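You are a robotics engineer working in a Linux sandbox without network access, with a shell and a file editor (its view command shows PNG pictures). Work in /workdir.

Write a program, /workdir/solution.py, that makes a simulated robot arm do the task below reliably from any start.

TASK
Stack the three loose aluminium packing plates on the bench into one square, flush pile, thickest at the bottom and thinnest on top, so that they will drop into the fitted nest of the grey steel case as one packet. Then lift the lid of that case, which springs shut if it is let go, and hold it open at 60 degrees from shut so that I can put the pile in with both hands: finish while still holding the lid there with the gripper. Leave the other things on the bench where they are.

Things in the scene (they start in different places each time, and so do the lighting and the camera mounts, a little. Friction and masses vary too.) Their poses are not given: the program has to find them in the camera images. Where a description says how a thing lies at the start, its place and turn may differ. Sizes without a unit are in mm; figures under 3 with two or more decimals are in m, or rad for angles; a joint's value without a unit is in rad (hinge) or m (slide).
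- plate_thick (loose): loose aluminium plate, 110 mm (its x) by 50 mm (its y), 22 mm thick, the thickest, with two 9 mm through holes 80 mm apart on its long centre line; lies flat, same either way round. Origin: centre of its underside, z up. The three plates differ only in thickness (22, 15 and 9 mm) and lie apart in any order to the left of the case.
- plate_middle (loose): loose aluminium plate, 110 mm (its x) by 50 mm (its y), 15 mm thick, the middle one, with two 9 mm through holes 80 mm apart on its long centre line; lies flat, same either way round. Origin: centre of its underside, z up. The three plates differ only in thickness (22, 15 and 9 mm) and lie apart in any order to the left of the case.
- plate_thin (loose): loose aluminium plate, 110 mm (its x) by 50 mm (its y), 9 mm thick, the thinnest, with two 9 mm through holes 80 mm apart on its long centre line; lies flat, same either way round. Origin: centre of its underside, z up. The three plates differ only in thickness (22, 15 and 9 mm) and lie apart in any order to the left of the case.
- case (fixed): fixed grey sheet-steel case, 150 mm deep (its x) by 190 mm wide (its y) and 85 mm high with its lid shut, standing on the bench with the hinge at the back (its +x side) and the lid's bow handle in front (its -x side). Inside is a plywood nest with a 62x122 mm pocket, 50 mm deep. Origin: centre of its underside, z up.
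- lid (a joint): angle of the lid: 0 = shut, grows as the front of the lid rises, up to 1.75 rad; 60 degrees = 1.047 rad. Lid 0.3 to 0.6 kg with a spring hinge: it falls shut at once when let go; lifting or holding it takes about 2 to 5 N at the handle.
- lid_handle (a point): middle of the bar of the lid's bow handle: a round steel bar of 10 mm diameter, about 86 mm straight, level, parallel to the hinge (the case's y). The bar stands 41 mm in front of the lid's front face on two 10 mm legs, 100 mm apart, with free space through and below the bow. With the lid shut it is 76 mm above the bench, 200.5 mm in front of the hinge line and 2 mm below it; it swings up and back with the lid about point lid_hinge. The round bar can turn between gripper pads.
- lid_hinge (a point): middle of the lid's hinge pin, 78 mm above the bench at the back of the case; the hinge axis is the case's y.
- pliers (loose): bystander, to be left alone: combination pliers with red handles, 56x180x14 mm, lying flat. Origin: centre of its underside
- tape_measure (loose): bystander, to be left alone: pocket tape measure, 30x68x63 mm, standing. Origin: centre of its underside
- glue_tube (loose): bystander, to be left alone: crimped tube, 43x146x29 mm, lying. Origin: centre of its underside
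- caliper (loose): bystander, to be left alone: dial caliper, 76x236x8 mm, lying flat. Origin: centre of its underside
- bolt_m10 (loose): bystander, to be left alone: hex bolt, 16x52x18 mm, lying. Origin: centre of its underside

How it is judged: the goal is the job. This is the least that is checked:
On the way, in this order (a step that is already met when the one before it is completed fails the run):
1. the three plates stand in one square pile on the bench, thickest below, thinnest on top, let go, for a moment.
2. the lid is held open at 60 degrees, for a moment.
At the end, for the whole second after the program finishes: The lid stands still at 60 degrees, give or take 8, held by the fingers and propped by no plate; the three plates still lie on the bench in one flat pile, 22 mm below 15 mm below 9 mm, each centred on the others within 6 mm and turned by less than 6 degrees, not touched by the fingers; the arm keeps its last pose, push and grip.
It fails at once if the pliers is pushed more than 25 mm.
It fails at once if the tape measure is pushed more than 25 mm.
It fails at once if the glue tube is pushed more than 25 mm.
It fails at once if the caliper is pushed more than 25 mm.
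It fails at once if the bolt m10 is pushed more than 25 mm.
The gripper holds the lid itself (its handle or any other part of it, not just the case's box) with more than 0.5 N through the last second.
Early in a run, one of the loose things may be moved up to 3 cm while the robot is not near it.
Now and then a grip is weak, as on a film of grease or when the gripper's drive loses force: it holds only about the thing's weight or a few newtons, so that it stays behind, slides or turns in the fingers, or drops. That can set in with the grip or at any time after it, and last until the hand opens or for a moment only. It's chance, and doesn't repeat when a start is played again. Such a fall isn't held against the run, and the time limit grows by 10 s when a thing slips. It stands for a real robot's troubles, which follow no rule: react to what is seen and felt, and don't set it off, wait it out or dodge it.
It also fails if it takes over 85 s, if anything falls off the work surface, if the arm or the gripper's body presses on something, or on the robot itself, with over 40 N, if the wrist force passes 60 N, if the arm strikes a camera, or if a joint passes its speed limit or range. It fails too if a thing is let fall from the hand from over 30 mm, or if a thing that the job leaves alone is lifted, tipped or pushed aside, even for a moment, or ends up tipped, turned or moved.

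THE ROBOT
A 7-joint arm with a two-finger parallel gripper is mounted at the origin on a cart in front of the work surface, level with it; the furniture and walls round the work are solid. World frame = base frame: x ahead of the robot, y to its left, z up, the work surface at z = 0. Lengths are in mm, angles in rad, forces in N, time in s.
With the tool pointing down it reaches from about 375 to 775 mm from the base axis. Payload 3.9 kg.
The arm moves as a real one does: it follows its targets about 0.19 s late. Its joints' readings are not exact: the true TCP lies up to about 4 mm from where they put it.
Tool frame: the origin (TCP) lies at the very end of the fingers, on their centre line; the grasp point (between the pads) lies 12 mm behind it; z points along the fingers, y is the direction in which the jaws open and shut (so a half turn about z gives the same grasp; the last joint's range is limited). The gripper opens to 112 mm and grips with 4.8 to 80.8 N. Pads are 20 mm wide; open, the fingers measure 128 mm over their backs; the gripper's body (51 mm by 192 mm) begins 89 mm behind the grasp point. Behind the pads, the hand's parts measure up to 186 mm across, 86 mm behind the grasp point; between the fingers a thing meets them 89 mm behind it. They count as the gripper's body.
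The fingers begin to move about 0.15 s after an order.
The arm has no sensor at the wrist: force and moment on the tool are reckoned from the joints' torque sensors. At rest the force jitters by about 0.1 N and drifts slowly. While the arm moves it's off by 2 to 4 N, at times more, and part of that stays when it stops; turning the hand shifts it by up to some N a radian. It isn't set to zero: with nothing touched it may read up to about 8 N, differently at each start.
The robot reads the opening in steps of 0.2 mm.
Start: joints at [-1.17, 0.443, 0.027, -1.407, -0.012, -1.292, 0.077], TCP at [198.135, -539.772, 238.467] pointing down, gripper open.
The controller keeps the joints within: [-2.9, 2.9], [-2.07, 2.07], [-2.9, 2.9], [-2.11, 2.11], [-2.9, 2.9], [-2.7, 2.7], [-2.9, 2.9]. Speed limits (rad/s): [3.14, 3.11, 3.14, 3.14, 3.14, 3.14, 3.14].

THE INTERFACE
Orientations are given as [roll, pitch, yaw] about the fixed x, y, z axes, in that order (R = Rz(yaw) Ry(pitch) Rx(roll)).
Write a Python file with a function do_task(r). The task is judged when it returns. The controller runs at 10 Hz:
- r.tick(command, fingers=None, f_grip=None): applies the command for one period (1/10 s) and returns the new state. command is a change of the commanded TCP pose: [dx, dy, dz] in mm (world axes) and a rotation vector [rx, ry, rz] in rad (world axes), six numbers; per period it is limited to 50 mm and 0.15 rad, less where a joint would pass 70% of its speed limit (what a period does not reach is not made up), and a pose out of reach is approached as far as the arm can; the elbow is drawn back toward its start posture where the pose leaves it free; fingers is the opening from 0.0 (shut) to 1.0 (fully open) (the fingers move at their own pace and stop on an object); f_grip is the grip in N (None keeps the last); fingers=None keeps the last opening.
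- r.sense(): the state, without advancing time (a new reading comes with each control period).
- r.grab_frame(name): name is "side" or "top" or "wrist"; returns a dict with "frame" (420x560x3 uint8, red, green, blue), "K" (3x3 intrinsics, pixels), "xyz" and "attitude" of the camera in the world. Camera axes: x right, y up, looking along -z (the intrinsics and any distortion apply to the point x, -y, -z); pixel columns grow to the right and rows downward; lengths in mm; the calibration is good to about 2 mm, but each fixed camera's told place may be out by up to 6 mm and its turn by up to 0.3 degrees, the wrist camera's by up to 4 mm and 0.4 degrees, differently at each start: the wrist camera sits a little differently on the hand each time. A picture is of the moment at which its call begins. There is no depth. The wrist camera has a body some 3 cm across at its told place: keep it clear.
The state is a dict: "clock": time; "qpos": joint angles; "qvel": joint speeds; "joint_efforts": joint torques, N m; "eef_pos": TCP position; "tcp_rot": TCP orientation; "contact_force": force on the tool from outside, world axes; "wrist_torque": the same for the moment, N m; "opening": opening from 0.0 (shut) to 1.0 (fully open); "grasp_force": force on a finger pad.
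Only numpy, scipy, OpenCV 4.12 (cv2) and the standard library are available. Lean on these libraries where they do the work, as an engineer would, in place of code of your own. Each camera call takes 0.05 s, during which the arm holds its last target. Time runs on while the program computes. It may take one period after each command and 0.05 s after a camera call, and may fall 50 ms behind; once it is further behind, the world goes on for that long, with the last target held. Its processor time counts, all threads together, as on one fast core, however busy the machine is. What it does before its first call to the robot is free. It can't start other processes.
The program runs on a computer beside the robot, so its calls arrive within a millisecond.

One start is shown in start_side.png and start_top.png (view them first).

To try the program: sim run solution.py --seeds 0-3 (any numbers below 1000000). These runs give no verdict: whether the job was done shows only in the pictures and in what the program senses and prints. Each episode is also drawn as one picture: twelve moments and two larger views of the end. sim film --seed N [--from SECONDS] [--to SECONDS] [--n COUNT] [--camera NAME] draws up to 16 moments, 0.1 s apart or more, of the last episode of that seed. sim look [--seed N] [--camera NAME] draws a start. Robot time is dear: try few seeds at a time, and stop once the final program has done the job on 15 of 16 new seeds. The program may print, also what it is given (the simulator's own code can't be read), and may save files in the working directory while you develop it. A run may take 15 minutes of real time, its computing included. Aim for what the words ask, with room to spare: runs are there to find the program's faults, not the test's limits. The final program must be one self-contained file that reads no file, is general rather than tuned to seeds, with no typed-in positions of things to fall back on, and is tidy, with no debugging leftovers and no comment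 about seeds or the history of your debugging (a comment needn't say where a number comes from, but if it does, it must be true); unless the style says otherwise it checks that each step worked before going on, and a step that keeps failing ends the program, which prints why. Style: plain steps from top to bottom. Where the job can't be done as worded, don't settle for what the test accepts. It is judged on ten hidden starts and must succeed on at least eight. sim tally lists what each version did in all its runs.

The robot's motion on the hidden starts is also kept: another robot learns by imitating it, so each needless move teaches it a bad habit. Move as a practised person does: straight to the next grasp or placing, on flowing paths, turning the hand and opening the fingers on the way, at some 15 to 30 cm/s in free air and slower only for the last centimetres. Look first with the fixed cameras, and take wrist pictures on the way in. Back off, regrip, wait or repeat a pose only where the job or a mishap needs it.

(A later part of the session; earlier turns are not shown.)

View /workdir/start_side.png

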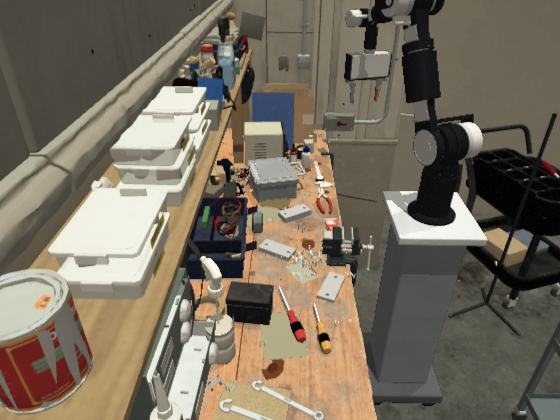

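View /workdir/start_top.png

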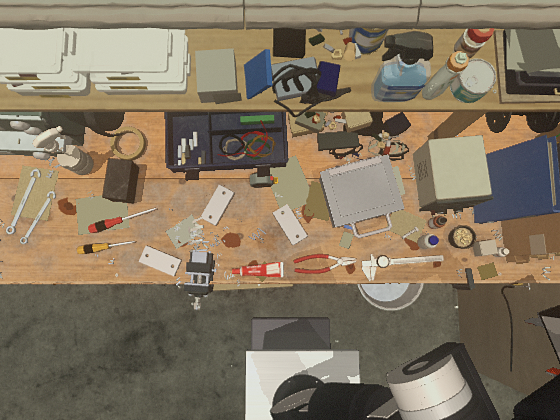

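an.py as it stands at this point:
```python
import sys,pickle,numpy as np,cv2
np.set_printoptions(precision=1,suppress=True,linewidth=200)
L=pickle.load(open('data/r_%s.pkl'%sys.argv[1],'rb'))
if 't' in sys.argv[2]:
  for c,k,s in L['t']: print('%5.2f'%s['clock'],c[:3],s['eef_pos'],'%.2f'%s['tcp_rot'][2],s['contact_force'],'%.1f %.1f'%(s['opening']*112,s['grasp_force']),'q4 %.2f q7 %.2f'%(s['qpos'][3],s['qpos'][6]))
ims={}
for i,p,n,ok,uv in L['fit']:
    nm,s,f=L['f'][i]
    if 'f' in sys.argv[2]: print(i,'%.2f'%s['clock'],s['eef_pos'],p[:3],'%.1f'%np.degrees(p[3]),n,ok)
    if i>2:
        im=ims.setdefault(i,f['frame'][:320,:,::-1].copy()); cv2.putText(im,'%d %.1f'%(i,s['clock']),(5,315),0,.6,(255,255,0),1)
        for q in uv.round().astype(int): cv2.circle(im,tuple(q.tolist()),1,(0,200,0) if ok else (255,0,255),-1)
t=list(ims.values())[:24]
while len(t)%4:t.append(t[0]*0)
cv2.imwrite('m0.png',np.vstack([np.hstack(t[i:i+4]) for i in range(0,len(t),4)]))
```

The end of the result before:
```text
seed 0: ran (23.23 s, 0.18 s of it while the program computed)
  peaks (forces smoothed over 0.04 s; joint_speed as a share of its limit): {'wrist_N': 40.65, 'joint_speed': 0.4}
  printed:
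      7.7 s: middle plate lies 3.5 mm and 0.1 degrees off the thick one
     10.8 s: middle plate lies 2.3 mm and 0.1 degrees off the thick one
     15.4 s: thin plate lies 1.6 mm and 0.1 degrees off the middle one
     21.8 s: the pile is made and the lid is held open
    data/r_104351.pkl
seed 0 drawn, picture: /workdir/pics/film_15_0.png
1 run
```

```bash
cd /workdir; python3 an.py 104351 tf
```

View /workdir/m0.png

View /workdir/pics/film_15_0.png

```text
 0.43 [2.8 1.5 0. ] [ 198.1 -539.4  237.8] -1.22 [ 1.8  1.4 -2.4] 112.0 0.0 q4 -1.41 q7 0.08
 0.53 [9.9 5.4 0. ] [ 198.1 -539.4  237.9] -1.22 [ 1.4  1.3 -2.4] 109.4 0.0 q4 -1.41 q7 0.07
 0.63 [17.7 10.2  0. ] [ 202.2 -537.4  237.3] -1.20 [ 0.9  0.5 -2.8] 98.5 0.0 q4 -1.41 q7 0.06
 0.73 [22.2 14.   0. ] [ 214.2 -530.2  236.7] -1.15 [ 1.3  2.6 -4.6] 86.2 0.0 q4 -1.42 q7 0.04
 0.83 [22.1 15.5  0. ] [ 233.1 -519.5  237.1] -1.07 [-0.7  2.2 -0.8] 73.6 0.0 q4 -1.43 q7 0.01
 0.93 [21.2 16.4  0. ] [ 254.2 -506.1  237.5] -0.98 [-0.5  1.  -3.8] 64.6 0.0 q4 -1.45 q7 -0.03
 1.03 [20.2 17.3  0. ] [ 275.6 -491.   237.7] -0.89 [-0.7  2.1 -2.3] 63.2 0.0 q4 -1.46 q7 -0.07
 1.13 [19.3 18.1  0. ] [ 296.5 -474.6  237.7] -0.79 [-1.4  2.4 -4.1] 63.0 0.0 q4 -1.48 q7 -0.11
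 1.23 [18.3 18.9  0. ] [ 316.6 -457.3  237.8] -0.69 [-1.7  0.1 -3.8] 63.0 0.0 q4 -1.49 q7 -0.15
 1.33 [17.2 19.7  0. ] [ 335.7 -439.   237.8] -0.60 [-3.2  1.1 -2.6] 63.0 0.0 q4 -1.51 q7 -0.20
 1.43 [16.2 20.3  0. ] [ 353.9 -420.   237.8] -0.50 [-3.3  1.2 -2.6] 63.0 0.0 q4 -1.52 q7 -0.24
 1.53 [15.1 21.   0. ] [ 371.  -400.3  237.8] -0.40 [-5.5  0.3 -2.6] 63.0 0.0 q4 -1.54 q7 -0.29
 1.63 [14.  21.5  0. ] [ 387.  -379.9  237.9] -0.30 [-3.1 -0.4 -2.9] 63.0 0.0 q4 -1.55 q7 -0.33
 1.73 [12.8 22.   0. ] [ 401.9 -358.8  237.9] -0.20 [-3.5 -0.  -4. ] 63.0 0.0 q4 -1.56 q7 -0.38
 1.83 [11.7 22.5  0. ] [ 415.7 -337.3  237.9] -0.10 [-4.9 -0.3 -3. ] 63.0 0.0 q4 -1.58 q7 -0.42
 1.93 [10.5 22.9  0. ] [ 428.4 -315.2  237.9] -0.01 [-4.8 -0.7 -2.8] 63.0 0.0 q4 -1.59 q7 -0.47
 2.03 [ 9.3 23.2  0. ] [ 440.  -292.6  237.9] 0.09 [-5.6 -0.9 -3.8] 63.0 0.0 q4 -1.60 q7 -0.52
 2.13 [ 8.1 23.5  0. ] [ 450.3 -269.8  237.9] 0.19 [-5.5 -1.4 -4.8] 63.0 0.0 q4 -1.62 q7 -0.57
 2.23 [ 7.  23.7  0. ] [ 459.5 -246.5  237.9] 0.29 [-7.7 -2.5 -3.4] 63.0 0.0 q4 -1.63 q7 -0.61
 2.33 [ 5.8 23.8  0. ] [ 467.5 -223.   238. ] 0.39 [-5.7 -3.7 -4.4] 63.0 0.0 q4 -1.64 q7 -0.66
 2.48 [ 4.5 24.   0. ] [ 476.7 -190.3  238.1] 0.52 [-5.7 -4.9 -4.7] 63.0 0.0 q4 -1.66 q7 -0.73
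 2.58 [ 3.2 24.1 -2.4] [ 480.6 -172.1  238. ] 0.60 [-4.7 -4.7 -2.7] 63.0 0.0 q4 -1.67 q7 -0.77
 2.68 [ 1.8 24.2 -8.6] [ 484.5 -150.6  236.8] 0.69 [-6.6 -6.2 -3.5] 63.0 0.0 q4 -1.68 q7 -0.81
 2.78 [  0.5  24.2 -15.7] [ 487.7 -127.1  232.3] 0.78 [-6.  -5.3 -3.2] 63.0 0.0 q4 -1.70 q7 -0.86
 2.93 [ -0.7  24.  -20.3] [489.6 -94.1 218.4] 0.92 [-4.1 -5.2 -2.8] 63.0 0.0 q4 -1.74 q7 -0.92
 3.03 [ -1.8  23.7 -20.9] [490.3 -76.  207.8] 0.99 [-3.9 -7.1 -2.7] 63.0 0.0 q4 -1.77 q7 -0.95
 3.13 [ -2.8  23.4 -20.9] [490.1 -54.7 191.9] 1.08 [-5.1 -9.8 -3. ] 63.0 0.0 q4 -1.81 q7 -0.99
 3.23 [ -3.8  22.3 -20.9] [488.5 -31.9 172.2] 1.18 [-4.2 -8.4 -2.6] 63.0 0.0 q4 -1.85 q7 -1.03
 3.33 [ -3.6  17.  -20.9] [485.8  -9.2 151.6] 1.28 [-4.6 -7.7 -3. ] 63.0 0.0 q4 -1.89 q7 -1.07
 3.43 [ -2.2   9.3 -20.3] [482.6  11.2 130.9] 1.37 [-5.5 -8.9 -4.3] 63.0 0.0 q4 -1.93 q7 -1.09
 3.58 [ -0.3   2.8 -17.1] [478.3  34.7 102.9] 1.46 [-4.2 -7.9 -3.6] 63.0 0.0 q4 -1.97 q7 -1.12
 3.68 [  0.7   0.5 -13.6] [477.5  40.7  88.5] 1.48 [-3.9 -8.2 -3.2] 63.0 0.0 q4 -1.99 q7 -1.12
 3.78 [  0.4   0.2 -11.4] [477.2  43.4  74.2] 1.50 [-3.6 -9.7 -3. ] 63.0 0.0 q4 -2.00 q7 -1.12
 3.88 [  0.    0.  -11.5] [477.4  44.7  60.9] 1.50 [ -3.3 -10.   -3. ] 63.0 0.0 q4 -2.00 q7 -1.12
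 3.98 [  0.    0.  -11.5] [477.6  45.   48.7] 1.50 [-4.3 -8.2 -2.3] 63.0 0.0 q4 -2.01 q7 -1.12
 4.08 [ 0.   0.  -8.9] [477.2  43.9  35.8] 1.50 [-3.4 -8.5 -3.3] 63.0 0.0 q4 -2.01 q7 -1.12
 4.18 [ 0.   0.  -4.9] [476.3  42.8  23.8] 1.50 [-3.8 -8.4 -4. ] 63.0 0.0 q4 -2.02 q7 -1.12
 4.28 [ 0.   0.  -1.4] [475.7  41.9  15.1] 1.50 [-2.7 -9.4 -4.3] 63.0 0.0 q4 -2.02 q7 -1.12
 4.38 [0. 0. 0.] [475.4  40.9  10.1] 1.50 [ -4.4 -10.1  -5.2] 63.0 0.0 q4 -2.02 q7 -1.13
 4.48 [0. 0. 0.] [474.   40.9   7.7] 1.50 [-3.7 -9.2 -3.6] 60.4 0.0 q4 -2.02 q7 -1.13
 4.58 [0. 0. 0.] [473.   40.9   6.7] 1.50 [-4.1 -9.2 -0.7] 49.7 25.4 q4 -2.02 q7 -1.14
 4.68 [0. 0. 0.] [473.2  40.9   6.8] 1.50 [-4.5 -9.9 -3.7] 49.7 30.0 q4 -2.01 q7 -1.15
 4.78 [0.  0.  3.8] [473.9  41.1   6.8] 1.50 [ -3.9 -10.   -6.6] 49.7 30.0 q4 -2.01 q7 -1.16
 4.88 [ 0.   0.  12.5] [475.2  41.7   7.7] 1.50 [-3.5 -9.7 -6.8] 49.7 30.0 q4 -2.01 q7 -1.17
 4.98 [ 0.   0.  19.4] [473.7  41.7  11.7] 1.50 [ -4.5 -10.2  -8.6] 49.7 30.0 q4 -2.00 q7 -1.18
 5.08 [ 0.9  2.9 19.4] [473.6  41.5  24.9] 1.50 [-4.  -9.6 -6.6] 49.7 30.0 q4 -1.99 q7 -1.19
 5.18 [ 2.9 10.4 12.5] [475.2  42.7  42.7] 1.49 [ -6.  -11.4  -5. ] 49.7 30.0 q4 -1.97 q7 -1.20
 5.28 [ 4.6 19.3  3.8] [477.7  47.9  58.9] 1.47 [ -4.  -10.8  -5.9] 49.7 30.0 q4 -1.95 q7 -1.18
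 5.38 [ 4.8 25.6  0. ] [481.3  59.9  69.5] 1.43 [-4.1 -9.1 -4. ] 49.7 30.0 q4 -1.93 q7 -1.13
 5.48 [ 3.5 27.1  0. ] [486.4  79.   76.7] 1.37 [-3.9 -9.8 -6.6] 49.7 30.0 q4 -1.90 q7 -1.04
 5.58 [ 2.  27.7  0. ] [491.4 103.2  80.4] 1.29 [-5.3 -9.3 -6.2] 49.7 30.0 q4 -1.87 q7 -0.93
 5.68 [ 0.5 28.2  0. ] [494.3 129.6  81. ] 1.21 [ -5.4 -10.3  -7. ] 49.7 30.0 q4 -1.84 q7 -0.81
 5.78 [-1.2 28.6  0. ] [496.  157.2  81.1] 1.13 [-5.  -7.7 -6.2] 49.7 30.0 q4 -1.81 q7 -0.69
 5.88 [-2.8 29.   0. ] [496.2 185.4  81.1] 1.04 [-4.5 -8.5 -5.9] 49.7 30.0 q4 -1.78 q7 -0.56
 5.98 [-4.5 29.2  0. ] [494.9 214.2  81.2] 0.96 [-6.  -5.1 -5.3] 49.7 30.0 q4 -1.74 q7 -0.44
 6.13 [-6.  30.2  0. ] [490.1 254.5  81. ] 0.85 [-6.5 -7.  -7.2] 49.7 30.0 q4 -1.70 q7 -0.27
 6.23 [-7.3 31.3  0. ] [486.3 277.1  81.2] 0.78 [-6.1 -7.9 -6.9] 49.7 30.0 q4 -1.67 q7 -0.17
 6.33 [-6.7 26.5 -2.8] [481.2 304.4  81.4] 0.70 [-5.  -5.  -6.3] 49.7 30.0 q4 -1.64 q7 -0.05
 6.43 [-4.1 16.6 -8.5] [474.7 332.9  80.2] 0.64 [-6.  -4.2 -5.3] 49.7 30.0 q4 -1.61 q7 0.05
 6.53 [ -1.2   6.3 -12.2] [468.6 356.6  75.6] 0.59 [-5.6 -3.5 -7.2] 49.5 30.0 q4 -1.58 q7 0.13
 6.63 [  0.1   0.9 -11.4] [462.8 370.3  67. ] 0.56 [-7.3 -3.  -5.4] 49.5 30.0 q4 -1.57 q7 0.18
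 6.73 [ 0.   0.  -7.3] [461.1 377.4  56. ] 0.55 [-6.1 -3.3 -7. ] 49.5 30.0 q4 -1.56 q7 0.20
 6.83 [ 0.   0.  -4.7] [461.6 380.3  46.1] 0.54 [-7.1 -3.8 -7.8] 49.5 30.0 q4 -1.56 q7 0.21
 6.93 [ 0.   0.  -3.4] [463.  381.9  39.2] 0.54 [-6.3 -2.9 -5.4] 49.5 30.0 q4 -1.56 q7 0.22
 7.03 [ 0.   0.  -1.8] [462.8 382.   33.8] 0.54 [-6.6 -4.8 -7.5] 49.5 30.0 q4 -1.57 q7 0.22
 7.13 [ 0.   0.  -1.2] [462.5 381.8  32.1] 0.54 [-13.3  -5.7  28.8] 49.5 30.0 q4 -1.57 q7 0.22
 7.23 [0.  0.  7.8] [462.9 382.   32.1] 0.54 [-12.4  -6.3  27.5] 49.5 30.0 q4 -1.57 q7 0.22
 7.33 [0. 0. 0.] [462.8 382.1  31.6] 0.54 [-6.9 -3.9 -3.3] 52.1 0.0 q4 -1.57 q7 0.22
 7.43 [0. 0. 0.] [462.8 381.9  31.5] 0.54 [-6.6 -4.7 -4.3] 61.1 0.0 q4 -1.57 q7 0.22
 7.53 [0.  0.  3.8] [462.7 381.9  31.5] 0.54 [-5.6 -3.8 -4. ] 62.7 0.0 q4 -1.57 q7 0.22
 7.63 [ 0.   0.  12.3] [461.  380.3  31.7] 0.54 [-5.6 -3.2 -5.2] 63.0 0.0 q4 -1.57 q7 0.22
 7.73 [ 0.   0.  19.2] [458.4 377.8  36.5] 0.54 [-5.8 -3.  -6.2] 63.0 0.0 q4 -1.57 q7 0.22
 7.88 [ 0.8  0.3 19.2] [459.7 378.8  57.7] 0.54 [-6.2 -3.9 -2.6] 63.0 0.0 q4 -1.55 q7 0.22
 7.98 [1.7 0.5 9.7] [460.8 380.   72.9] 0.54 [-6.6 -4.9 -2.7] 63.0 0.0 q4 -1.54 q7 0.22
 8.13 [ 0.9  0.2 -4.5] [462.1 383.1  91.2] 0.54 [-5.9 -3.7 -2.2] 63.0 0.0 q4 -1.52 q7 0.22
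 8.23 [  0.2  -0.2 -11.8] [462.4 384.1  93.8] 0.54 [-6.5 -4.  -2.8] 63.0 0.0 q4 -1.52 q7 0.22
 8.33 [  0.1  -0.1 -11.6] [463.8 384.3  92.8] 0.54 [-7.1 -5.7 -0.6] 63.0 0.0 q4 -1.52 q7 0.22
 8.43 [  0.    0.  -11.6] [466.2 385.   84.4] 0.54 [-6.6 -4.6 -1.8] 63.0 0.0 q4 -1.52 q7 0.22
 8.53 [  0.    0.  -11.6] [465.5 383.4  70.8] 0.54 [-5.3 -3.1 -3.5] 63.0 0.0 q4 -1.53 q7 0.22
 8.63 [ 0.  0. -9.] [465.  382.4  57.5] 0.54 [-7.1 -4.9 -3.8] 63.0 0.0 q4 -1.54 q7 0.22
 8.73 [ 0.   0.  -4.9] [464.6 381.9  46.2] 0.54 [-5.4 -3.9 -3.4] 63.0 0.0 q4 -1.55 q7 0.22
 8.83 [ 0.   0.  -1.4] [464.3 381.7  38. ] 0.54 [-6.5 -3.6 -3.4] 63.0 0.0 q4 -1.56 q7 0.22
 8.93 [0. 0. 0.] [464.3 381.6  33.5] 0.54 [-6.7 -4.1 -3.2] 63.0 0.0 q4 -1.56 q7 0.22
 9.03 [0. 0. 0.] [464.5 381.7  31.8] 0.54 [-7.3 -5.4 -2.8] 60.4 0.0 q4 -1.56 q7 0.22
 9.13 [0. 0. 0.] [464.7 381.9  31.4] 0.54 [-6.3 -6.6 -2.1] 49.7 23.5 q4 -1.56 q7 0.22
 9.23 [0. 0. 0.] [464.7 381.8  31.4] 0.54 [-7.7 -5.6  0. ] 49.5 30.0 q4 -1.56 q7 0.22
 9.33 [-0.9 -0.2  3.1] [464.7 381.8  31.4] 0.54 [-7.5 -5.4  1.2] 49.5 30.0 q4 -1.56 q7 0.22
 9.43 [-1.8 -0.3  6.1] [464.7 381.8  31.4] 0.54 [-6.8 -4.8  2.4] 49.5 30.0 q4 -1.56 q7 0.22
 9.53 [-0.9 -0.2  2.2] [463.9 381.2  31.6] 0.54 [-6.6 -4.7 -6. ] 49.5 30.0 q4 -1.56 q7 0.22
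 9.63 [ 0.   0.  -2.6] [461.9 379.2  34.3] 0.54 [-7.8 -5.2 -5.9] 49.5 30.0 q4 -1.57 q7 0.22
 9.73 [ 0.   0.  -4.1] [462.2 379.5  37.1] 0.54 [-6.6 -6.  -5.6] 49.5 30.0 q4 -1.57 q7 0.22
 9.83 [ 0.   0.  -4.2] [461.5 379.   37. ] 0.54 [-5.7 -6.3 -5.2] 49.5 30.0 q4 -1.57 q7 0.22
 9.93 [ 0.   0.  -3.1] [461.2 379.8  36.2] 0.54 [-7.  -6.2 -4.3] 49.5 30.0 q4 -1.57 q7 0.22
10.03 [ 0.   0.  -1.8] [461.8 381.6  35. ] 0.54 [-7.6 -5.5 -5.2] 49.5 30.0 q4 -1.57 q7 0.22
10.13 [ 0.   0.  -1.2] [461.3 382.   31.6] 0.54 [-5.5 -3.7 -4. ] 49.5 30.0 q4 -1.57 q7 0.22
10.23 [ 0.   0.  -1.3] [461.4 382.1  31.2] 0.54 [-10.7  -5.3  33.6] 49.5 30.0 q4 -1.57 q7 0.22
10.33 [0.  0.  8.2] [461.4 382.   31.2] 0.54 [-11.7  -6.3  33.5] 49.5 30.0 q4 -1.57 q7 0.22
10.43 [0. 0. 0.] [461.3 382.   30.8] 0.54 [-5.1 -4.5 -2.1] 52.3 0.0 q4 -1.57 q7 0.22
10.53 [0. 0. 0.] [461.2 381.9  30.7] 0.54 [-6.1 -4.1 -3.6] 61.1 0.0 q4 -1.57 q7 0.22
10.63 [0.  0.  3.8] [460.6 381.4  30.7] 0.54 [-5.4 -4.2 -2.6] 62.7 0.0 q4 -1.57 q7 0.22
10.73 [ 0.   0.  12.5] [458.8 380.   30.7] 0.54 [-5.7 -3.7 -2.7] 63.0 0.0 q4 -1.57 q7 0.22
10.83 [ 0.   0.  19.4] [457.6 378.9  35.6] 0.54 [-6.6 -3.9 -3.1] 63.0 0.0 q4 -1.57 q7 0.22
10.98 [ 2.6 -1.8 19.4] [459.8 380.8  57.5] 0.54 [-5.4 -4.4 -4.6] 63.0 0.0 q4 -1.55 q7 0.22
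11.13 [ 8.8 -6.3 12.5] [461.5 381.5  79. ] 0.54 [-8.  -4.3 -3.2] 63.0 0.0 q4 -1.54 q7 0.22
11.23 [ 15.6 -11.7   3.8] [466.5 377.4  90.3] 0.55 [-7.9 -4.2 -3.8] 63.0 0.0 q4 -1.52 q7 0.20
11.33 [ 19.5 -15.8   0. ] [476.5 370.4  98.4] 0.57 [-8.3 -3.9 -3.8] 63.0 0.0 q4 -1.50 q7 0.17
11.43 [ 18.9 -16.7  -2.6] [492.  359.2 104.4] 0.59 [-6.2 -3.5 -4.3] 63.0 0.0 q4 -1.48 q7 0.11
11.53 [ 14.2 -13.5  -8.6] [510.8 345.  108. ] 0.62 [-6.1 -3.6 -0.8] 63.0 0.0 q4 -1.47 q7 0.05
11.63 [  7.6  -7.6 -13.3] [527.6 329.8 104.7] 0.65 [-6.5 -5.3 -1.6] 63.0 0.0 q4 -1.45 q7 -0.01
11.78 [  2.   -2.4 -14.6] [542.2 312.3  91.6] 0.67 [-4.6 -5.7 -3.3] 63.0 0.0 q4 -1.44 q7 -0.06
11.88 [ -0.2  -0.4 -13.1] [548.9 309.2  81.3] 0.69 [-4.9 -6.1 -2.7] 63.0 0.0 q4 -1.44 q7 -0.08
11.98 [ -0.1  -0.2 -10.9] [551.8 308.4  67.8] 0.69 [-5.8 -6.1 -3.3] 63.0 0.0 q4 -1.45 q7 -0.09
12.08 [  0.    0.  -10.7] [550.7 306.9  53.1] 0.70 [-6.2 -4.9 -2.4] 63.0 0.0 q4 -1.46 q7 -0.10
12.18 [  0.    0.  -10.7] [550.  306.5  40.5] 0.70 [-6.4 -4.8 -4.7] 63.0 0.0 q4 -1.47 q7 -0.10
12.28 [ 0.   0.  -8.2] [549.6 306.5  29.1] 0.70 [-7.7 -4.6 -2.8] 63.0 0.0 q4 -1.48 q7 -0.10
12.38 [ 0.   0.  -4.5] [549.2 306.5  19.1] 0.70 [-7.8 -5.5 -1.9] 63.0 0.0 q4 -1.48 q7 -0.10
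12.48 [ 0.   0.  -1.3] [548.9 306.6  11.6] 0.70 [-4.5 -5.1 -2.9] 63.0 0.0 q4 -1.49 q7 -0.10
12.58 [0. 0. 0.] [549.1 306.2   7.5] 0.70 [-4.7 -4.3 -3.1] 63.0 0.0 q4 -1.49 q7 -0.10
12.68 [0. 0. 0.] [549.8 305.    6. ] 0.70 [-5.5 -4.8 -3.3] 60.4 0.0 q4 -1.49 q7 -0.10
12.78 [0. 0. 0.] [550.4 304.3   5.7] 0.70 [-4.4 -4.7 -2.5] 49.7 20.5 q4 -1.49 q7 -0.10
12.88 [0. 0. 0.] [550.7 303.9   5.7] 0.70 [-5.4 -3.7 -1.5] 49.3 30.0 q4 -1.49 q7 -0.10
12.98 [0.  0.  3.9] [551.  303.4   5.7] 0.70 [-5.1 -4.4 -1.6] 49.3 30.0 q4 -1.49 q7 -0.10
13.08 [ 0.   0.  12.8] [551.1 303.    5.8] 0.70 [-4.5 -4.3 -2.5] 49.3 30.0 q4 -1.49 q7 -0.10
13.18 [ 0.   0.  19.9] [547.9 300.7   7.8] 0.70 [-6.2 -5.1 -5.6] 49.3 30.0 q4 -1.49 q7 -0.10
13.28 [-2.1  2.3 19.9] [546.6 301.   21. ] 0.70 [-6.9 -7.8 -6.2] 49.3 30.0 q4 -1.48 q7 -0.10
13.38 [-7.5  7.9 12.8] [547.7 303.7  41. ] 0.70 [-6.  -5.3 -4.6] 49.3 30.0 q4 -1.47 q7 -0.10
13.48 [-13.9  13.9   3.9] [544.5 308.4  58.4] 0.69 [-6.7 -5.5 -3.8] 49.3 30.0 q4 -1.46 q7 -0.09
13.58 [-18.5  17.2   0. ] [537.  318.4  70.6] 0.67 [-4.6 -7.6 -4. ] 49.3 30.0 q4 -1.46 q7 -0.05
13.68 [-19.1  16.2   0. ] [525.5 333.8  77.3] 0.64 [-5.4 -5.3 -3.6] 49.3 30.0 q4 -1.47 q7 0.00
13.78 [-15.1  11.9   0. ] [506.9 348.7  79. ] 0.61 [-5.8 -3.7 -3.9] 49.3 30.0 q4 -1.48 q7 0.06
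13.88 [-8.4  6.3 -2.6] [489.2 362.8  79.3] 0.59 [-7.1 -1.6 -3.3] 49.3 30.0 q4 -1.50 q7 0.12
13.98 [-2.4  1.8 -7.6] [476.1 373.7  78.5] 0.57 [-7.8 -2.9 -3. ] 49.3 30.0 q4 -1.51 q7 0.17
14.08 [ 0.   0.  -9.4] [468.5 380.1  75.4] 0.55 [-7.2 -3.3 -4.1] 49.3 30.0 q4 -1.52 q7 0.20
14.18 [ 0.   0.  -6.7] [466.1 382.8  71.3] 0.54 [-6.4 -4.4 -2.6] 49.3 30.0 q4 -1.53 q7 0.21
14.28 [ 0.   0.  -4.2] [465.  382.9  63.4] 0.54 [-6.9 -4.3 -4.1] 49.3 30.0 q4 -1.54 q7 0.22
14.38 [ 0.   0.  -3.1] [464.1 382.1  55.4] 0.54 [-6.6 -5.  -4. ] 49.3 30.0 q4 -1.55 q7 0.22
14.48 [ 0.   0.  -1.8] [463.6 381.7  49.7] 0.54 [-6.1 -5.2 -4. ] 49.3 30.0 q4 -1.55 q7 0.22
14.58 [ 0.   0.  -1.2] [463.5 381.5  46.1] 0.54 [-6.7 -5.  -5. ] 49.3 30.0 q4 -1.55 q7 0.22
14.68 [ 0.   0.  -1.3] [463.4 381.5  43.9] 0.53 [-6.5 -4.3 -5.6] 49.3 30.0 q4 -1.55 q7 0.22
14.78 [ 0.   0.  -1.2] [463.5 381.5  42.7] 0.53 [-8.  -4.9  5.8] 49.3 30.0 q4 -1.55 q7 0.22
14.88 [0. 0. 4.] [463.4 381.5  42.6] 0.53 [-9.  -5.9  8.8] 49.3 30.0 q4 -1.55 q7 0.22
14.98 [0. 0. 0.] [463.5 381.5  42.4] 0.53 [-6.7 -4.4 -4. ] 52.1 0.0 q4 -1.56 q7 0.22
15.08 [0. 0. 0.] [463.5 381.5  42.4] 0.53 [-6.9 -4.7 -3.6] 60.9 0.0 q4 -1.56 q7 0.22
15.18 [0.  0.  3.2] [463.4 381.6  42.4] 0.53 [-6.8 -4.9 -3.1] 62.7 0.0 q4 -1.56 q7 0.22
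15.28 [ 0.   0.  10.5] [462.2 382.2  42.3] 0.53 [-5.9 -4.8 -3. ] 63.0 0.0 q4 -1.56 q7 0.22
15.38 [ 0.   0.  16.3] [459.2 380.2  45.1] 0.54 [-7.8 -6.1 -5.5] 63.0 0.0 q4 -1.55 q7 0.22
15.53 [ 0.   0.  23.1] [460.5 381.8  63.7] 0.54 [-6.4 -5.2 -4.5] 63.0 0.0 q4 -1.54 q7 0.22
15.63 [ 1.5 -2.9 24. ] [460.8 382.6  79.7] 0.54 [-4.4 -3.7 -4.6] 63.0 0.0 q4 -1.53 q7 0.22
15.73 [  5.3 -10.2  10. ] [461.2 382.6  99.5] 0.54 [-5.2 -3.9 -2.9] 63.0 0.0 q4 -1.51 q7 0.22
15.83 [  9.  -18.7   0. ] [464.3 378.2 116.8] 0.55 [-9.  -3.9 -2. ] 63.0 0.0 q4 -1.50 q7 0.20
15.93 [ 10.6 -24.4   0. ] [471.2 366.8 126.4] 0.57 [-7.1 -1.3 -3.7] 60.4 0.0 q4 -1.50 q7 0.17
16.03 [  9.7 -25.4   0. ] [482.1 349.8 131.2] 0.59 [-4.9 -3.6 -2.7] 49.5 0.0 q4 -1.50 q7 0.11
16.13 [  8.4 -25.6   0. ] [490.9 325.8 132.2] 0.61 [-7.2 -4.  -3.2] 37.2 0.0 q4 -1.52 q7 0.04
16.23 [  7.1 -25.8   0. ] [499.5 300.4 132.4] 0.64 [-6.9 -3.9 -1. ] 32.7 0.0 q4 -1.53 q7 -0.03
16.33 [  5.8 -25.8   0. ] [507.9 275.  132.6] 0.67 [-8.  -4.3 -1.7] 32.0 0.0 q4 -1.55 q7 -0.10
16.43 [  4.5 -25.8   0. ] [515.  249.4 132.6] 0.70 [-5.3 -5.  -2.9] 32.0 0.0 q4 -1.57 q7 -0.18
16.53 [  3.3 -25.8   0. ] [520.8 223.8 132.6] 0.74 [-5.8 -5.2 -3.3] 32.0 0.0 q4 -1.58 q7 -0.25
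16.63 [  2.  -25.7   0. ] [525.3 198.3 132.6] 0.77 [-7.4 -3.7 -3.9] 32.0 0.0 q4 -1.60 q7 -0.33
16.73 [  0.8 -25.5   0. ] [528.6 173.  132.6] 0.80 [-5.8 -5.3 -2.3] 32.0 0.0 q4 -1.62 q7 -0.41
16.83 [ -0.4 -25.3   0. ] [530.7 147.9 132.5] 0.83 [-5.6 -5.3 -2.2] 32.0 0.0 q4 -1.63 q7 -0.48
16.93 [ -1.6 -25.    0. ] [531.6 123.1 132.5] 0.87 [-5.9 -7.2 -4.4] 32.0 0.0 q4 -1.65 q7 -0.56
17.03 [ -2.8 -24.6   0. ] [531.4  97.8 132.5] 0.90 [-5.9 -5.  -0.9] 32.0 0.0 q4 -1.67 q7 -0.64
17.13 [ -3.9 -24.2   0. ] [530.   72.3 132.6] 0.93 [-6.3 -6.8 -2.5] 32.0 0.0 q4 -1.68 q7 -0.71
17.23 [ -5.  -23.8   0. ] [527.3  47.6 132.5] 0.96 [-5.7 -7.4 -2.7] 32.0 0.0 q4 -1.70 q7 -0.79
17.33 [ -6.1 -23.3   0. ] [523.5  23.4 132.6] 0.99 [-5.2 -7.4 -4. ] 32.0 0.0 q4 -1.71 q7 -0.87
17.43 [ -7.1 -22.7   0. ] [518.7  -0.5 132.6] 1.02 [-6.  -7.8 -3.2] 32.0 0.0 q4 -1.73 q7 -0.94
17.53 [ -8.1 -22.1   0. ] [512.7 -23.8 132.6] 1.05 [-6.2 -7.8 -5.1] 32.0 0.0 q4 -1.74 q7 -1.02
17.63 [ -8.8 -20.9   0. ] [505.6 -46.6 132.6] 1.08 [-6.  -7.1 -4.8] 32.0 0.0 q4 -1.76 q7 -1.10
17.73 [ -7.4 -15.7   0. ] [497.8 -68.5 132.6] 1.11 [-6.3 -6.8 -3.2] 32.0 0.0 q4 -1.77 q7 -1.17
17.83 [-4.3 -8.5 -1.9] [489.9 -87.8 132.6] 1.14 [-5.6 -7.1 -3.3] 32.0 0.0 q4 -1.78 q7 -1.24
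17.93 [-1.2 -2.4 -6.6] [ 483.6 -101.9  131.8] 1.16 [-4.2 -8.6 -1.9] 32.0 0.0 q4 -1.79 q7 -1.29
18.03 [  0.    0.  -10.6] [ 480.1 -110.   129. ] 1.17 [-3.5 -8.2 -1.2] 32.0 0.0 q4 -1.80 q7 -1.32
18.13 [  0.    0.  -11.9] [ 478.8 -114.   123.9] 1.17 [-3.8 -7.2 -2.2] 32.0 0.0 q4 -1.82 q7 -1.33
18.23 [  0.    0.  -12.9] [ 477.4 -115.8  113.1] 1.17 [-6.4 -9.2 -2.7] 32.0 0.0 q4 -1.83 q7 -1.34
18.33 [  0.    0.  -12.9] [ 476.1 -116.5   99.5] 1.17 [ -4.4 -10.   -3.7] 32.0 0.0 q4 -1.84 q7 -1.34
18.43 [  0.   0. -10.] [ 475.2 -116.9   85.7] 1.17 [-5.2 -9.  -1.4] 32.0 0.0 q4 -1.85 q7 -1.35
18.53 [ 0.   0.  -5.5] [ 474.6 -117.2   73.5] 1.17 [-4.4 -8.  -1.3] 32.0 0.0 q4 -1.86 q7 -1.35
18.63 [ 0.   0.  -1.6] [ 474.2 -117.4   64.5] 1.17 [-5.6 -7.2 -4.5] 32.0 0.0 q4 -1.87 q7 -1.35
18.73 [0. 0. 0.] [ 474.  -117.8   59.6] 1.17 [-6.6 -7.3 -4.6] 32.0 0.0 q4 -1.88 q7 -1.35
18.83 [0. 0. 0.] [ 474.1 -118.2   57.7] 1.17 [-6.  -7.2 -3.9] 32.0 0.0 q4 -1.88 q7 -1.35
18.93 [0. 0. 0.] [ 474.2 -118.7   57.2] 1.17 [-4.8 -8.2 -3.8] 29.4 0.0 q4 -1.88 q7 -1.35
19.03 [0. 0. 0.] [ 474.2 -119.    57.1] 1.16 [-4.7 -8.5 -3.8] 18.5 0.0 q4 -1.88 q7 -1.35
19.13 [0. 0. 0.] [ 472.4 -118.4   56.3] 1.16 [-5.  -5.1 -1. ] 9.7 21.8 q4 -1.88 q7 -1.35
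19.23 [0. 0. 0.] [ 472.4 -118.4   56.3] 1.16 [-5.6 -2.6  0.1] 9.7 21.9 q4 -1.88 q7 -1.36
19.33 [-0.   0.   0.9] [ 472.4 -118.5   56.3] 1.16 [-6.5 -3.6 -0.3] 9.7 21.9 q4 -1.88 q7 -1.36
19.43 [ 0.  -0.   3.3] [ 472.4 -118.5   56.4] 1.17 [-5.4 -5.  -0.9] 9.7 21.9 q4 -1.88 q7 -1.36
19.53 [ 0.2 -0.1  6.6] [ 472.4 -118.4   56.5] 1.17 [-6.7 -5.4 -1.7] 9.7 21.9 q4 -1.88 q7 -1.36
19.63 [ 0.8 -0.3 10.1] [ 472.4 -118.4   58.4] 1.17 [-4.6 -7.3 -7.6] 9.7 21.9 q4 -1.88 q7 -1.36
19.73 [ 1.8 -0.7 12.7] [ 472.5 -118.5   65.9] 1.17 [-6.8 -9.4 -6.7] 9.7 22.0 q4 -1.87 q7 -1.36
19.83 [ 2.9 -1.2 14. ] [ 473.4 -118.7   77.5] 1.17 [-10.3 -12.4  -8.4] 9.7 22.1 q4 -1.87 q7 -1.35
19.93 [ 3.9 -1.6 13.8] [ 475.  -119.4   90.5] 1.16 [-12.  -11.3  -7.2] 9.7 22.1 q4 -1.87 q7 -1.35
20.03 [ 4.8 -2.1 13.5] [ 477.5 -120.4  103.7] 1.16 [-14.1  -9.7  -6.2] 9.7 22.1 q4 -1.87 q7 -1.35
20.13 [ 5.7 -2.4 13.2] [ 480.8 -121.7  117. ] 1.16 [-15.2  -8.9  -5.4] 9.7 22.1 q4 -1.86 q7 -1.34
20.23 [ 6.6 -2.8 12.8] [ 484.9 -123.5  130.2] 1.16 [-17.5  -9.4  -5.4] 9.7 22.1 q4 -1.86 q7 -1.33
20.33 [ 7.4 -3.1 12.4] [ 489.8 -125.5  143. ] 1.16 [-15.2  -7.9  -3.8] 9.7 22.1 q4 -1.85 q7 -1.33
20.43 [ 8.2 -3.5 11.8] [ 495.5 -127.9  155.6] 1.16 [-14.2  -7.3  -3.8] 9.7 22.1 q4 -1.85 q7 -1.32
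20.53 [ 9.  -3.9 11.2] [ 501.7 -130.5  167.4] 1.16 [-19.1  -4.5   0.7] 9.7 22.0 q4 -1.85 q7 -1.31
20.63 [ 9.6 -4.1 10.8] [ 508.5 -133.3  178.6] 1.16 [-25.    0.    4.1] 9.7 22.0 q4 -1.84 q7 -1.30
20.73 [10.  -4.3 10.3] [ 515.9 -136.3  189.3] 1.16 [-32.6   5.6  16. ] 9.7 22.0 q4 -1.84 q7 -1.29
20.83 [ 9.4 -4.   9. ] [ 525.7 -140.4  200.3] 1.16 [-33.9   4.6  20.8] 9.7 22.0 q4 -1.84 q7 -1.28
20.93 [ 7.6 -3.3  6.9] [ 537.5 -145.2  211.8] 1.16 [-32.1   4.3  19.3] 9.7 22.0 q4 -1.84 q7 -1.27
21.03 [ 5.  -2.1  4.6] [ 549.4 -150.   221.8] 1.16 [-19.5  -1.7  10.3] 9.7 22.0 q4 -1.83 q7 -1.26
21.13 [ 2.5 -1.1  2.3] [ 558.  -153.5  228.3] 1.16 [-10.7  -7.5  -2.6] 9.7 22.0 q4 -1.83 q7 -1.25
21.23 [ 0.7 -0.3  0.5] [ 563.2 -155.6  232.2] 1.16 [-9.1 -7.9 -3.8] 9.7 22.0 q4 -1.83 q7 -1.24
21.33 [0. 0. 0.] [ 566.7 -157.   234.7] 1.17 [-10.2  -6.2  -3.7] 9.7 22.0 q4 -1.83 q7 -1.24
21.43 [0. 0. 0.] [ 568.7 -157.9  236.1] 1.17 [-9.  -5.8 -4.2] 9.7 22.0 q4 -1.83 q7 -1.24
21.53 [0. 0. 0.] [ 569.7 -158.3  236.8] 1.17 [-9.6 -5.6 -4.7] 9.7 22.0 q4 -1.83 q7 -1.23
21.63 [0. 0. 0.] [ 570.1 -158.5  237.1] 1.17 [-9.1 -6.  -5.6] 9.7 22.0 q4 -1.83 q7 -1.23
21.73 [0. 0. 0.] [ 570.3 -158.6  237.3] 1.17 [-8.6 -5.8 -6.6] 9.7 22.0 q4 -1.83 q7 -1.23
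21.83 [0. 0. 0.] [ 570.5 -158.6  237.4] 1.17 [-8.1 -5.6 -6.6] 9.7 22.0 q4 -1.83 q7 -1.23
2 0.15 [ 198.1 -539.4  237.8] [ 580.9 -162.9   85. ] -23.1 54 True
2 0.15 [ 198.1 -539.4  237.8] [477.8  39.3  15. ] 84.9 72 True
2 0.15 [ 198.1 -539.4  237.8] [459.9 366.5  15. ] 29.8 72 True
2 0.15 [ 198.1 -539.4  237.8] [553.2 301.   15. ] 39.5 72 True
3 2.38 [ 471.1 -211.2  238. ] [472.9  41.   16.4] 85.7 41 True
3 2.38 [ 471.1 -211.2  238. ] [472.8  41.1  16.2] 85.7 41 True
4 2.83 [ 488.8 -115.2  228. ] [473.9  40.8  17.6] 85.8 72 True
4 2.83 [ 488.8 -115.2  228. ] [473.9  40.8  17.7] 85.8 72 True
5 3.48 [481.2  20.5 120.6] [475.4  41.8  17.5] 85.8 69 True
5 3.48 [481.2  20.5 120.6] [475.4  41.8  17.5] 85.8 70 True
6 6.03 [493.6 228.7  81.2] [458.8 366.2  22.1] 28.8 2 False
6 6.03 [493.6 228.7  81.2] [460.8 381.4  20.4] 30.9 24 True
7 7.78 [457.8 377.2  42.2] [464.1 382.5  38.9] 30.8 26 True
7 7.78 [457.8 377.2  42.2] [464.1 382.5  38.9] 30.8 26 True
8 8.03 [461.3 380.9  80.3] [464.5 382.   41.2] 31.1 31 True
8 8.03 [461.3 380.9  80.3] [464.5 382.   41.2] 31.1 31 True
9 10.88 [458.  379.3  42. ] [461.3 381.7  38.8] 30.9 23 True
9 10.88 [458.  379.3  42. ] [462.7 382.6  38.9] 30.8 25 True
10 11.03 [460.2 381.2  64.9] [553.3 302.3  10.7] 40.1 25 False
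10 11.03 [460.2 381.2  64.9] [550.2 306.   10.3] 40.0 59 True
11 11.68 [533.3 322.4 100.8] [549.7 305.2  11.1] 40.2 46 True
11 11.68 [533.3 322.4 100.8] [549.7 305.2  11.1] 40.2 46 True
12 15.43 [458.8 380.   50.1] [463.3 381.2  47.5] 30.7 34 True
12 15.43 [458.8 380.   50.1] [464.9 382.1  47.6] 30.6 28 True
```

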